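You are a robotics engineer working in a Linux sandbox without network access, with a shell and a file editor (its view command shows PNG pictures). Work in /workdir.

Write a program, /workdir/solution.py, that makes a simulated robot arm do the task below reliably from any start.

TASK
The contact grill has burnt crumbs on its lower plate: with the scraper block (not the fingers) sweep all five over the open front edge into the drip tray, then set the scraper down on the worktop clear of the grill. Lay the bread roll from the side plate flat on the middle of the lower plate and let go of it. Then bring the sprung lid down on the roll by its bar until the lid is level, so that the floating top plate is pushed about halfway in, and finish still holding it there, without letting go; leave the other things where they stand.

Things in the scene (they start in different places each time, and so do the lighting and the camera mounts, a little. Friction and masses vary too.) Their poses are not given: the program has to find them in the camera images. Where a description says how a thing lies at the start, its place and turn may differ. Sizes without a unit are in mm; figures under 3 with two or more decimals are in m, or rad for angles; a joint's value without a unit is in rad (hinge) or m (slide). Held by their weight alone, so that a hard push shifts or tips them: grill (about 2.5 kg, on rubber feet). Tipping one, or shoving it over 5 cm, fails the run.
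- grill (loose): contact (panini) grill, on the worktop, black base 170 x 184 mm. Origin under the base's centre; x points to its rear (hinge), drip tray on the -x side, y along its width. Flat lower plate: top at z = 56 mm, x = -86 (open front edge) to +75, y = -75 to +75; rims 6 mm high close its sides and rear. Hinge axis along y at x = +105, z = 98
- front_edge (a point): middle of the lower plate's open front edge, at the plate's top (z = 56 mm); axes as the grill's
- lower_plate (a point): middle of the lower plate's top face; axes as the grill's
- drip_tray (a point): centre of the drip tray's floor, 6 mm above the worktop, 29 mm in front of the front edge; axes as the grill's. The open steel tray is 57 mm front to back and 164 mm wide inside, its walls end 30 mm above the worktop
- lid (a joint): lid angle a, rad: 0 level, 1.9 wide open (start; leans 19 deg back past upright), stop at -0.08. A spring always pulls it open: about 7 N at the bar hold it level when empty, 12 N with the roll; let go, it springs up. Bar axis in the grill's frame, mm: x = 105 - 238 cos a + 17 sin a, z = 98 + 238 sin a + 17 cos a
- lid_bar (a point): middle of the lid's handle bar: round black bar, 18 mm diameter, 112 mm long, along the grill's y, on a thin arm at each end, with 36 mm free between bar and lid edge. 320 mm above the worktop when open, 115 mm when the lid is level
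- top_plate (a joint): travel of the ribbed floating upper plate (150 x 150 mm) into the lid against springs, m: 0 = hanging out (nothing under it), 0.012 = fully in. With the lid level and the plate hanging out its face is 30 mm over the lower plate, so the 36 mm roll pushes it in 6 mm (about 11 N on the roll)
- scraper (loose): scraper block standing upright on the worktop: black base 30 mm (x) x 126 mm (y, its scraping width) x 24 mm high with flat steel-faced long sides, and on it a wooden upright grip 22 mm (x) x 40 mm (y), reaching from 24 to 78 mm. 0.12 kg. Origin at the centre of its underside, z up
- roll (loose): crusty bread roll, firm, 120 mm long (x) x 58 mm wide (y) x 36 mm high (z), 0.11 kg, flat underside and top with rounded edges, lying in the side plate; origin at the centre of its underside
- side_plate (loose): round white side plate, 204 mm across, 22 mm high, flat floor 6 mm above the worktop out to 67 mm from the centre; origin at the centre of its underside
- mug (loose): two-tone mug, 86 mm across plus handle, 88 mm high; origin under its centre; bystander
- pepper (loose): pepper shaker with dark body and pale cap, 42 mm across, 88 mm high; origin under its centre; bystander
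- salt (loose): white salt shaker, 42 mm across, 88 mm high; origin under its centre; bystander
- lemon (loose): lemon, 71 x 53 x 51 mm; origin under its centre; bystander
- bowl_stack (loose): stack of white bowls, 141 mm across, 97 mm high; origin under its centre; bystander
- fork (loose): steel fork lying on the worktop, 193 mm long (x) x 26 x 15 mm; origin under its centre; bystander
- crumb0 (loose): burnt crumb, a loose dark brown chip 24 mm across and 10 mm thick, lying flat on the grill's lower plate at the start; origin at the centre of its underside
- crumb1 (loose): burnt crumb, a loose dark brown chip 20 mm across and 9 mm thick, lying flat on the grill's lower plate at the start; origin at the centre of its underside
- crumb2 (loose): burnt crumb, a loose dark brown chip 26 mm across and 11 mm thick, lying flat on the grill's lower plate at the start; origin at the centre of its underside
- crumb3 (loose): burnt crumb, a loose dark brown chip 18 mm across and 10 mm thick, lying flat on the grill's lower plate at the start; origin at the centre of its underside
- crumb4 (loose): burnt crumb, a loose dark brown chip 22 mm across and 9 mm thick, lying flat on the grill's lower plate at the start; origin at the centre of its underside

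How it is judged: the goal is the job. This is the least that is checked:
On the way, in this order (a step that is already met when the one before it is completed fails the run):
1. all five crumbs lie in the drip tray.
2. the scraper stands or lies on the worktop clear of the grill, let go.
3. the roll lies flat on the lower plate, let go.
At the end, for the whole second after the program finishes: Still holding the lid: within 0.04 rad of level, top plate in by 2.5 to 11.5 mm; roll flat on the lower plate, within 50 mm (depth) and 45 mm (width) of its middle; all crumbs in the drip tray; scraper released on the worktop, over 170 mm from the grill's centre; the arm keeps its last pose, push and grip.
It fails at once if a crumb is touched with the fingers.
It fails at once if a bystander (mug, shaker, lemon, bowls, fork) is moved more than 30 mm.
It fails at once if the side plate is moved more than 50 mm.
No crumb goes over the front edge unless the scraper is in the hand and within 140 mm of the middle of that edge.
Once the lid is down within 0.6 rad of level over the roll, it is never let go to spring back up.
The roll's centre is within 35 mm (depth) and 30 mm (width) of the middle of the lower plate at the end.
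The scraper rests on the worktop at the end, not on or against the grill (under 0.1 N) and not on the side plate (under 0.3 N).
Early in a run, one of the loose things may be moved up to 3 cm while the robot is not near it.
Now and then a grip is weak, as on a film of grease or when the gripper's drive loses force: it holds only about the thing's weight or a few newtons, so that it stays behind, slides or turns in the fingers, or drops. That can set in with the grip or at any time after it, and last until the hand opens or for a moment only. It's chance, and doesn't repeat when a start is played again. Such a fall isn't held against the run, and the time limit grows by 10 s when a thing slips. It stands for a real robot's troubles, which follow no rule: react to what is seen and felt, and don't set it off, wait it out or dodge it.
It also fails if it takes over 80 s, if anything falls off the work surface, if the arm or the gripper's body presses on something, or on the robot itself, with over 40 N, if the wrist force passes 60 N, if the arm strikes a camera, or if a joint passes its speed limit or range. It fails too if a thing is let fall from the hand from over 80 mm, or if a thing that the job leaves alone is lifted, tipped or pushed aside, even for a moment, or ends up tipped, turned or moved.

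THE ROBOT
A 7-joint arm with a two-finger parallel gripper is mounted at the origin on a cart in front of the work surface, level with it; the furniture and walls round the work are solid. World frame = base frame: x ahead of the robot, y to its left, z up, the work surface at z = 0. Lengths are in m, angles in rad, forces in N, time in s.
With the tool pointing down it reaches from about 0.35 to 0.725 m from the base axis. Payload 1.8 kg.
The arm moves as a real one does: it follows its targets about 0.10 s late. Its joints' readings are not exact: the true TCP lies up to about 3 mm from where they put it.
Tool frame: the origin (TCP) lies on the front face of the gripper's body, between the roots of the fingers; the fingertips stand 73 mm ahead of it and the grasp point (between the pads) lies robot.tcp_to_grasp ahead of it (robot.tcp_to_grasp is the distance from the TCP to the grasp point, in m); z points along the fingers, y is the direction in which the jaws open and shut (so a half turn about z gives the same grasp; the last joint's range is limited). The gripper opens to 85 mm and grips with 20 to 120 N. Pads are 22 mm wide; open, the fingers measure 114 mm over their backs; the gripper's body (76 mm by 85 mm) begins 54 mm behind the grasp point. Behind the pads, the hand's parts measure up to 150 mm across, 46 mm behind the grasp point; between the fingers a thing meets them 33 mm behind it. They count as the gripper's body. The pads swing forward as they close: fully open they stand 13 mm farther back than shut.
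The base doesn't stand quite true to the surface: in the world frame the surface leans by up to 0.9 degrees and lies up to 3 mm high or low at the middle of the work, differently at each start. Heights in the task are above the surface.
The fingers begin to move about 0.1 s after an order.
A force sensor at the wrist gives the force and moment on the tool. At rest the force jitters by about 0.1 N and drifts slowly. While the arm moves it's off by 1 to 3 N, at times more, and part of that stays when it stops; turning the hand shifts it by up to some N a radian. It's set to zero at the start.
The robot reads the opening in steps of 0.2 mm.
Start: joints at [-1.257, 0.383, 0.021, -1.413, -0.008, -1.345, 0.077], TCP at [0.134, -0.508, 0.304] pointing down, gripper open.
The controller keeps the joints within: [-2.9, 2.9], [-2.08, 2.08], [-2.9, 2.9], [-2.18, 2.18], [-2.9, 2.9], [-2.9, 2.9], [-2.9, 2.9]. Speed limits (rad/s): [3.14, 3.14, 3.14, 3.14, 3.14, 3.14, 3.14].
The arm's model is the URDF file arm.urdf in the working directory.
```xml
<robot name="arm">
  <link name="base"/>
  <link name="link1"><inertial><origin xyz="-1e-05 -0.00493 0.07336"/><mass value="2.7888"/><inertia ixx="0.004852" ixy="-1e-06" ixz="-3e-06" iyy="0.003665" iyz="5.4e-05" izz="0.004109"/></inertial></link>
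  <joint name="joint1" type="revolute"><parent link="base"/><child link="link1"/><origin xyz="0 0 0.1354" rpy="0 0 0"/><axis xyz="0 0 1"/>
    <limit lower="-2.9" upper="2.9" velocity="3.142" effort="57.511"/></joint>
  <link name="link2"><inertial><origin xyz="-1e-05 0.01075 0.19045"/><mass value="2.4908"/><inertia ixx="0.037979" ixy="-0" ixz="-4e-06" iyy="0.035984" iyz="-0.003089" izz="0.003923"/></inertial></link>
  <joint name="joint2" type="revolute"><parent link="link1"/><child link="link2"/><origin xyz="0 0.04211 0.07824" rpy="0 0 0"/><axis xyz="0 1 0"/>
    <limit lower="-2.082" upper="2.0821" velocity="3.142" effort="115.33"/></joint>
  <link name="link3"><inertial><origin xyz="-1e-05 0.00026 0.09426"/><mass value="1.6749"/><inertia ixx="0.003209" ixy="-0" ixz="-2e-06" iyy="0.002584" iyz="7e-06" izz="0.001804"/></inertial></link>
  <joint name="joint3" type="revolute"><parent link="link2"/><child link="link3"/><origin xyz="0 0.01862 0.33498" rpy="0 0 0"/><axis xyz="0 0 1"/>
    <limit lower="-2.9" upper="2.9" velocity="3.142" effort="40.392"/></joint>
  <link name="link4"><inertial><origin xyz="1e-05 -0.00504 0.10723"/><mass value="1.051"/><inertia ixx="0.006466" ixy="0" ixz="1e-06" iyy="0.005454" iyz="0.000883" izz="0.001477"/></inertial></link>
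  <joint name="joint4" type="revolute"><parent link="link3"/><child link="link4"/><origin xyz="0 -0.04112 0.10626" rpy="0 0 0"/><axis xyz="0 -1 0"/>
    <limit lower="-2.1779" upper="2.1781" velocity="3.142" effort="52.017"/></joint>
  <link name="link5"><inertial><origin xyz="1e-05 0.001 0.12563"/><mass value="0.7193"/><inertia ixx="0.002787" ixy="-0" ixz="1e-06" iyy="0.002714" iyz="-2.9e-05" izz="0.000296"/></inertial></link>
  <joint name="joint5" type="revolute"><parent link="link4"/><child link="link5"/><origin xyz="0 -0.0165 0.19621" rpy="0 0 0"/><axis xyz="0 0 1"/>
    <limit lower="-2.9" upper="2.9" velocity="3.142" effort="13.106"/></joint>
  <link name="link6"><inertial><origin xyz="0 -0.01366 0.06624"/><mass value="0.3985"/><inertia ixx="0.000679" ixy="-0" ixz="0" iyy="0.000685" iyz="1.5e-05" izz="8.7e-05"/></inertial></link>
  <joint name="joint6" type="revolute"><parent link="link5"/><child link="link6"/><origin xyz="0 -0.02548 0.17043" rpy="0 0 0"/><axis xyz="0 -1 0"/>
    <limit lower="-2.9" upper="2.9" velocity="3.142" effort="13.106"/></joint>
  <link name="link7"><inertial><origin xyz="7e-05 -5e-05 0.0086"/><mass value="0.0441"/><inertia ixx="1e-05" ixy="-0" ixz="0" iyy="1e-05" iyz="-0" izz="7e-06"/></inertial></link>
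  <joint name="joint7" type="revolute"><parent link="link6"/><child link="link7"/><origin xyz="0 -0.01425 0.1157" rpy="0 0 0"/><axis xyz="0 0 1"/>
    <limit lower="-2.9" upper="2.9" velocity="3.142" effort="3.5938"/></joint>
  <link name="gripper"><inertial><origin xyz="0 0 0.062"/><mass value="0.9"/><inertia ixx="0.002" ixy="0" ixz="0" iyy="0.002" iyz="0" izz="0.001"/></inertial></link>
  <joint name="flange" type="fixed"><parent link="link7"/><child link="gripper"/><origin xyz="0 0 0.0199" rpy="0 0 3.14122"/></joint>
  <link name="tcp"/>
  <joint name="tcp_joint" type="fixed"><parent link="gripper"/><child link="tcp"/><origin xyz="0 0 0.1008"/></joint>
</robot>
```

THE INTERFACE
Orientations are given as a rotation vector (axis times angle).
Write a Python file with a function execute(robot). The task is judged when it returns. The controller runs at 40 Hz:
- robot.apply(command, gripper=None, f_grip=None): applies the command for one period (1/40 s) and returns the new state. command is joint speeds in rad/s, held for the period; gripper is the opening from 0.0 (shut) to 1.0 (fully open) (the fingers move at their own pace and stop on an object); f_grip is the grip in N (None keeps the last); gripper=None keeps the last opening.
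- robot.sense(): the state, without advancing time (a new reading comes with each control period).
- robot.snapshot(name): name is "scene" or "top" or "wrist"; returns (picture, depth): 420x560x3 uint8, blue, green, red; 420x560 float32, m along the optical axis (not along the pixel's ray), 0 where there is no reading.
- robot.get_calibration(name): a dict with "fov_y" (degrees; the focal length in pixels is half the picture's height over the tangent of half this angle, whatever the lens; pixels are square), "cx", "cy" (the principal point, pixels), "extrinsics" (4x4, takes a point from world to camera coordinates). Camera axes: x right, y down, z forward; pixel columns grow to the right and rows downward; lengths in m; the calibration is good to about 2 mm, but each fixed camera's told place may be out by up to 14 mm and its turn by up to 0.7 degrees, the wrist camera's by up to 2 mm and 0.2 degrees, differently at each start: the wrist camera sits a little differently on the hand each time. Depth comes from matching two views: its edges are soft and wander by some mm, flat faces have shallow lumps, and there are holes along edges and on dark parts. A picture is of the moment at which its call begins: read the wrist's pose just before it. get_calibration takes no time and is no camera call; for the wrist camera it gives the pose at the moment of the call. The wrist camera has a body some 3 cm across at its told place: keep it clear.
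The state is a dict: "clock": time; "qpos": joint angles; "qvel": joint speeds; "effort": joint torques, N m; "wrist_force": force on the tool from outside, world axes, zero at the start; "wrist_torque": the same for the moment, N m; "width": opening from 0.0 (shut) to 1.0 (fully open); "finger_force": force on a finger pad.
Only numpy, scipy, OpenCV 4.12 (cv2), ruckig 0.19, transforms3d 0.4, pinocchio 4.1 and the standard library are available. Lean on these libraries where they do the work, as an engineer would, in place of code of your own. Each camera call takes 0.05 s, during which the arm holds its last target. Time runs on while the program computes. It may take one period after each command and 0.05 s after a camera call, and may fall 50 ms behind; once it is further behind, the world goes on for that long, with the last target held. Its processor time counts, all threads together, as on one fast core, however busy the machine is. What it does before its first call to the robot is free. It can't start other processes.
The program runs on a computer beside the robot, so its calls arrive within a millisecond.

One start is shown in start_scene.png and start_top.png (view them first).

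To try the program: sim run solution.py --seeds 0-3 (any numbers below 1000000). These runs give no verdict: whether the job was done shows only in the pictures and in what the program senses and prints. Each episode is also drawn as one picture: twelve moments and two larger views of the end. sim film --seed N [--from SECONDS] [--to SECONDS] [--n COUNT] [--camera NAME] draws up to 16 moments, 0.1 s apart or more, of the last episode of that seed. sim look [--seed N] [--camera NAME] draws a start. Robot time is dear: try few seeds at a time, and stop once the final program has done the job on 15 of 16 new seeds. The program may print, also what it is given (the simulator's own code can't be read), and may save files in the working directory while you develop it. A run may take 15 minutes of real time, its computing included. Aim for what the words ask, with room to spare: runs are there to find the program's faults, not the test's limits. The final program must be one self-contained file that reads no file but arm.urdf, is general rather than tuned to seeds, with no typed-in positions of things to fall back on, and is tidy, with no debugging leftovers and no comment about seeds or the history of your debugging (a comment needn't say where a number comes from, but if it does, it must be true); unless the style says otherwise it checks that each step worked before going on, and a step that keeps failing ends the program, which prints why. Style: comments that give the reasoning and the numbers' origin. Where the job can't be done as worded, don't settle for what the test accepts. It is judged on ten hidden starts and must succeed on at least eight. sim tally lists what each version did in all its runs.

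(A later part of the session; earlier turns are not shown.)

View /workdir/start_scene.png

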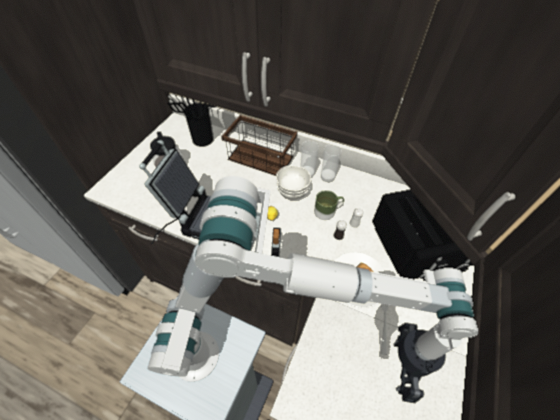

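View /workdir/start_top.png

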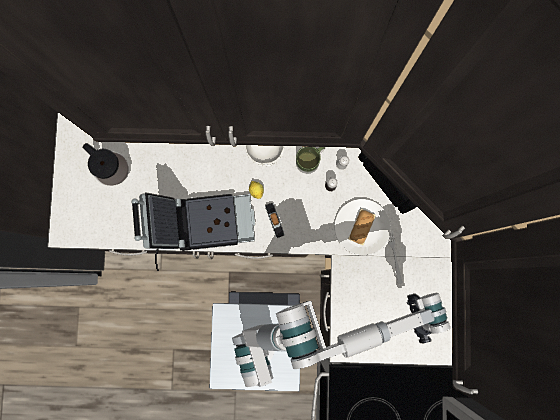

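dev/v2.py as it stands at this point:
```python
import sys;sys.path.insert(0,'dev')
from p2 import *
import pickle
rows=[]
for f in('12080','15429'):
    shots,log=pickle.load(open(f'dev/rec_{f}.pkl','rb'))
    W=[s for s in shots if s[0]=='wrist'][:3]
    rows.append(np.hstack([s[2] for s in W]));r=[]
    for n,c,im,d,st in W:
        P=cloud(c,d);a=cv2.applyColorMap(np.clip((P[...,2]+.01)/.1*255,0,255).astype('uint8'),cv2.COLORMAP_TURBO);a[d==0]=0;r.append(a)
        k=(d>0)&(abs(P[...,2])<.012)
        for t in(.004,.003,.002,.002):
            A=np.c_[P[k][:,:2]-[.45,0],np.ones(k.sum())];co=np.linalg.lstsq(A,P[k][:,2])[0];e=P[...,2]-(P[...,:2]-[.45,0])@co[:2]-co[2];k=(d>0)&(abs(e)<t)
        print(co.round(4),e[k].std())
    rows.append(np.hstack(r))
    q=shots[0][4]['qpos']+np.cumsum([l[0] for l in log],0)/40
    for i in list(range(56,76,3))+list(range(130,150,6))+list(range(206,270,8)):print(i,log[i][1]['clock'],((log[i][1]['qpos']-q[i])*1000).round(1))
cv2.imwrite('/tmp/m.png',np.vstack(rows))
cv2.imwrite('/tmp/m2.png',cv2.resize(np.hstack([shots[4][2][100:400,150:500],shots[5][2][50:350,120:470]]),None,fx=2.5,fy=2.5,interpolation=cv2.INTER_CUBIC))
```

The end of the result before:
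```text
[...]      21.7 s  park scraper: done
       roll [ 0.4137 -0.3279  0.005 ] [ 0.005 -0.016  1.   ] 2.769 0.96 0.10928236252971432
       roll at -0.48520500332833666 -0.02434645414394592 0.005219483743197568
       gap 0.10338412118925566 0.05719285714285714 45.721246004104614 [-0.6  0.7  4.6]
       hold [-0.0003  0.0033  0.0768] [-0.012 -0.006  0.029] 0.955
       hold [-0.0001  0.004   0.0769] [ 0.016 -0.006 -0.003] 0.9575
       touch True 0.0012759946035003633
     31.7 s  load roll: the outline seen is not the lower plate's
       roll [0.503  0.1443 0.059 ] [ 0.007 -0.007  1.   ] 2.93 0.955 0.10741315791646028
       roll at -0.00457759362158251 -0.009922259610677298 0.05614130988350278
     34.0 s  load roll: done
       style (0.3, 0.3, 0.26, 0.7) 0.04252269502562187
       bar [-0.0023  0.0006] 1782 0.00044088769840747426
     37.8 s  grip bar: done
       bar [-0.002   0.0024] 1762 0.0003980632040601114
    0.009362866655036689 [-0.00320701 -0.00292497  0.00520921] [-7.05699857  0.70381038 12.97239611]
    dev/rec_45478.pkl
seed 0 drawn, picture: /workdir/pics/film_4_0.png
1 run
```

View /workdir/pics/film_4_0.png

```bash
cd /workdir; cat > dev/shots.py <<'E'
import sys,pickle,cv2,numpy as np
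shots,log=pickle.load(open(f'dev/rec_{sys.argv[1]}.pkl','rb'))
W=[cv2.putText(cv2.resize((255*(s[2]/255)**.7).astype('uint8'),(400,300)),'%d %.1f'%(i,s[4]['clock']),(5,20),0,.6,(0,0,255),2) for i,s in enumerate(shots) if s[0]=='wrist'][:30]
while len(W)%5:W.append(W[0]*0)
cv2.imwrite('/tmp/m.png',np.vstack([np.hstack(W[k:k+5]) for k in range(0,len(W),5)]))
if len(sys.argv)>2:
  for c,s in log[::int(sys.argv[4])]:
    if float(sys.argv[2])<s['clock']<float(sys.argv[3]):print(round(s['clock'],2),s['wrist_force'].round(1),s['wrist_torque'].round(2),round(s['width']*85,1),round(s['finger_force'],1))
E
python3 dev/shots.py 45478 36.5 50 6
```

View /tmp/m.png

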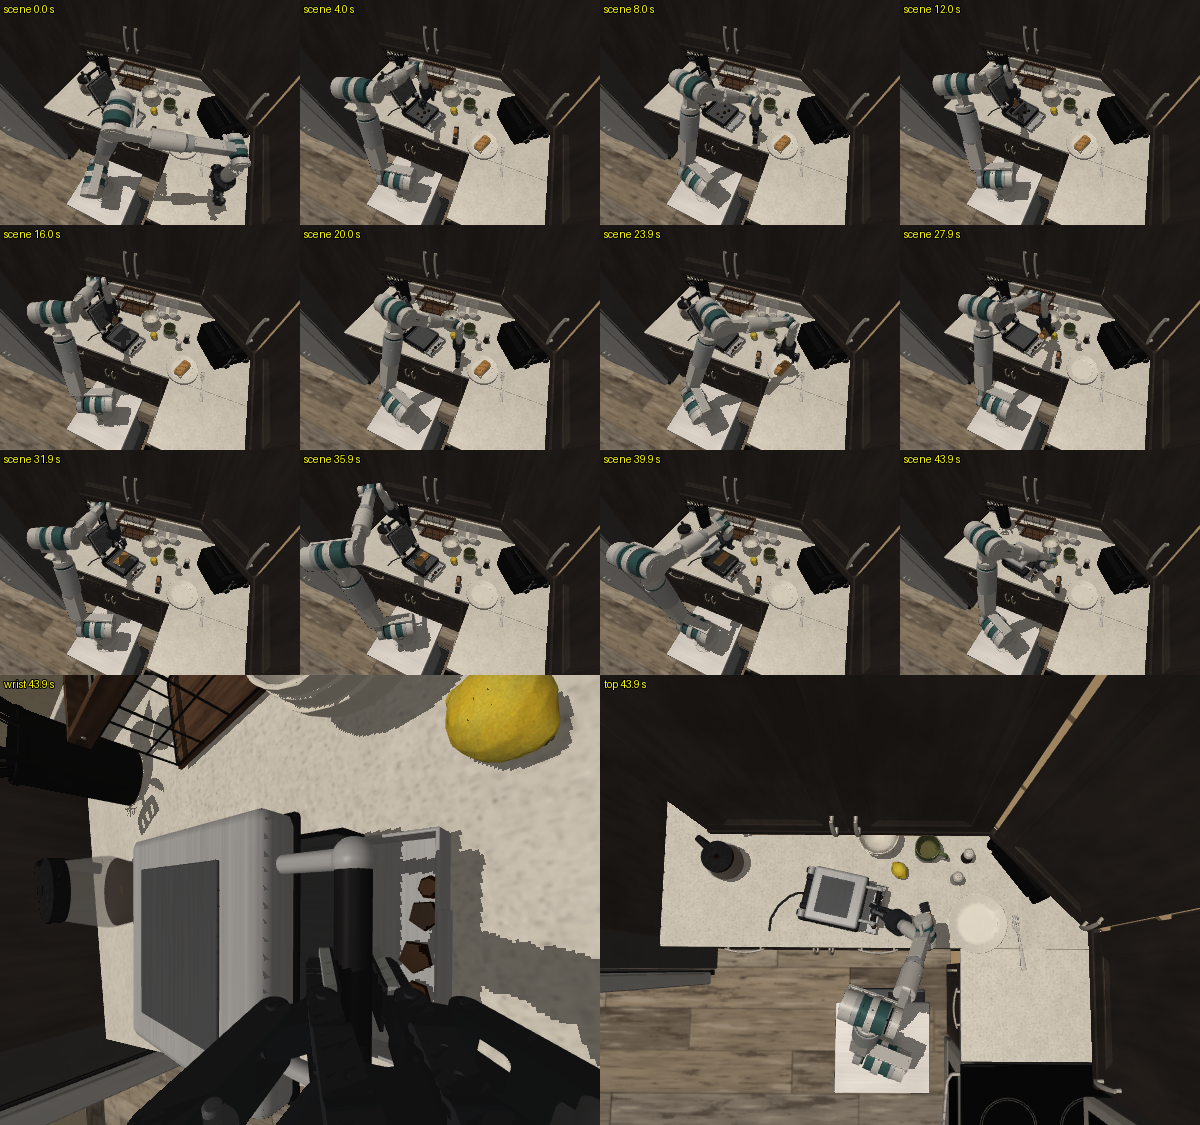

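```text
36.62 [-0.7 -0.2 -0.1] [-0.12  0.23  0.01] 50.1 0.0
36.77 [-0.6  0.3  1.7] [-0.13  0.19 -0.  ] 50.1 0.0
36.92 [-0.4  0.7 -0.2] [-0.11  0.24  0.02] 50.1 0.0
37.08 [-0.6 -0.8  0.5] [-0.12  0.22  0.  ] 50.1 0.0
37.23 [-0.4 -0.6 -0.2] [-0.13  0.23 -0.  ] 50.1 0.0
37.38 [-0.4 -0.2  0.2] [-0.12  0.24  0.01] 50.1 0.0
37.52 [-0.6 -0.5 -0.2] [-0.13  0.24  0.01] 44.1 0.0
37.67 [-0.6 -0.3  0.1] [-0.11  0.23  0.01] 21.9 0.0
37.83 [0.3 1.7 2.2] [ 0.24 -0.06  0.03] 16.9 29.4
37.98 [-0.3  1.6  3.8] [0.31 0.02 0.04] 16.9 29.5
38.12 [2.8 4.6 4.5] [ 1.1  -0.6   0.09] 16.9 29.4
38.27 [3.3 6.1 2.8] [ 1.2  -0.69  0.16] 16.9 29.3
38.42 [3.6 4.7 4.9] [ 1.21 -0.74  0.15] 16.9 29.2
38.58 [2.2 4.9 7.3] [ 1.33 -0.84  0.13] 16.9 29.5
38.73 [2.8 4.9 6.7] [ 1.33 -0.84  0.11] 16.9 29.4
38.88 [1.4 4.1 9. ] [ 1.38 -0.83  0.13] 16.9 29.2
39.02 [1.8 3.1 9.6] [ 1.39 -0.8   0.14] 16.9 29.2
39.17 [-1.3  2.7 11. ] [ 1.35 -0.69  0.2 ] 16.9 29.4
39.33 [-0.5  3.2 10.1] [ 1.24 -0.61  0.19] 16.8 30.2
39.48 [-1.6  1.9 10.4] [ 1.13 -0.54  0.15] 16.8 30.2
39.62 [1.2 2.  9.4] [ 1.1  -0.52  0.14] 16.8 30.0
39.77 [1.5 2.4 7. ] [ 1.05 -0.64  0.07] 16.8 29.4
39.92 [1.2 1.5 7.5] [ 1.06 -0.58  0.05] 16.8 29.4
40.08 [-0.1  1.6  6.1] [ 0.96 -0.4   0.09] 16.8 29.2
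40.23 [-0.2  1.   7.7] [ 0.81 -0.46 -0.01] 16.8 30.1
40.38 [-0.4  0.9  9.1] [ 0.82 -0.56 -0.02] 16.8 30.5
40.52 [-0.1 -0.6  9.3] [ 0.94 -0.47  0.03] 16.8 30.9
40.67 [ 0.  -0.2  6.5] [ 0.79 -0.38  0.03] 16.8 31.1
40.83 [-1.8  0.5  8.1] [ 1.06 -0.36  0.16] 16.8 31.0
40.98 [-2.7 -0.   8.7] [ 1.01 -0.16  0.23] 16.8 31.1
41.12 [-4.   0.4  9.1] [ 1.05 -0.03  0.31] 16.8 31.1
41.27 [-3.8  0.7  8.3] [0.97 0.1  0.37] 16.8 31.3
41.42 [-3.7  0.9  7.4] [0.92 0.16 0.4 ] 16.8 31.4
41.58 [-5.5  1.1  9.6] [1.02 0.23 0.53] 16.8 31.6
41.73 [-7.3  0.  11.3] [1.31 0.26 0.68] 16.8 31.8
41.88 [-7.2  0.5 11.7] [1.32 0.25 0.67] 16.8 32.0
42.02 [-6.9  1.1 11.6] [1.36 0.22 0.71] 16.8 32.1
42.17 [-7.2  0.3 12.8] [1.52 0.16 0.75] 16.8 32.2
42.33 [-7.4  0.3 13.2] [1.52 0.14 0.77] 16.8 32.2
42.48 [-7.3  0.3 13. ] [1.53 0.12 0.76] 16.8 32.2
```

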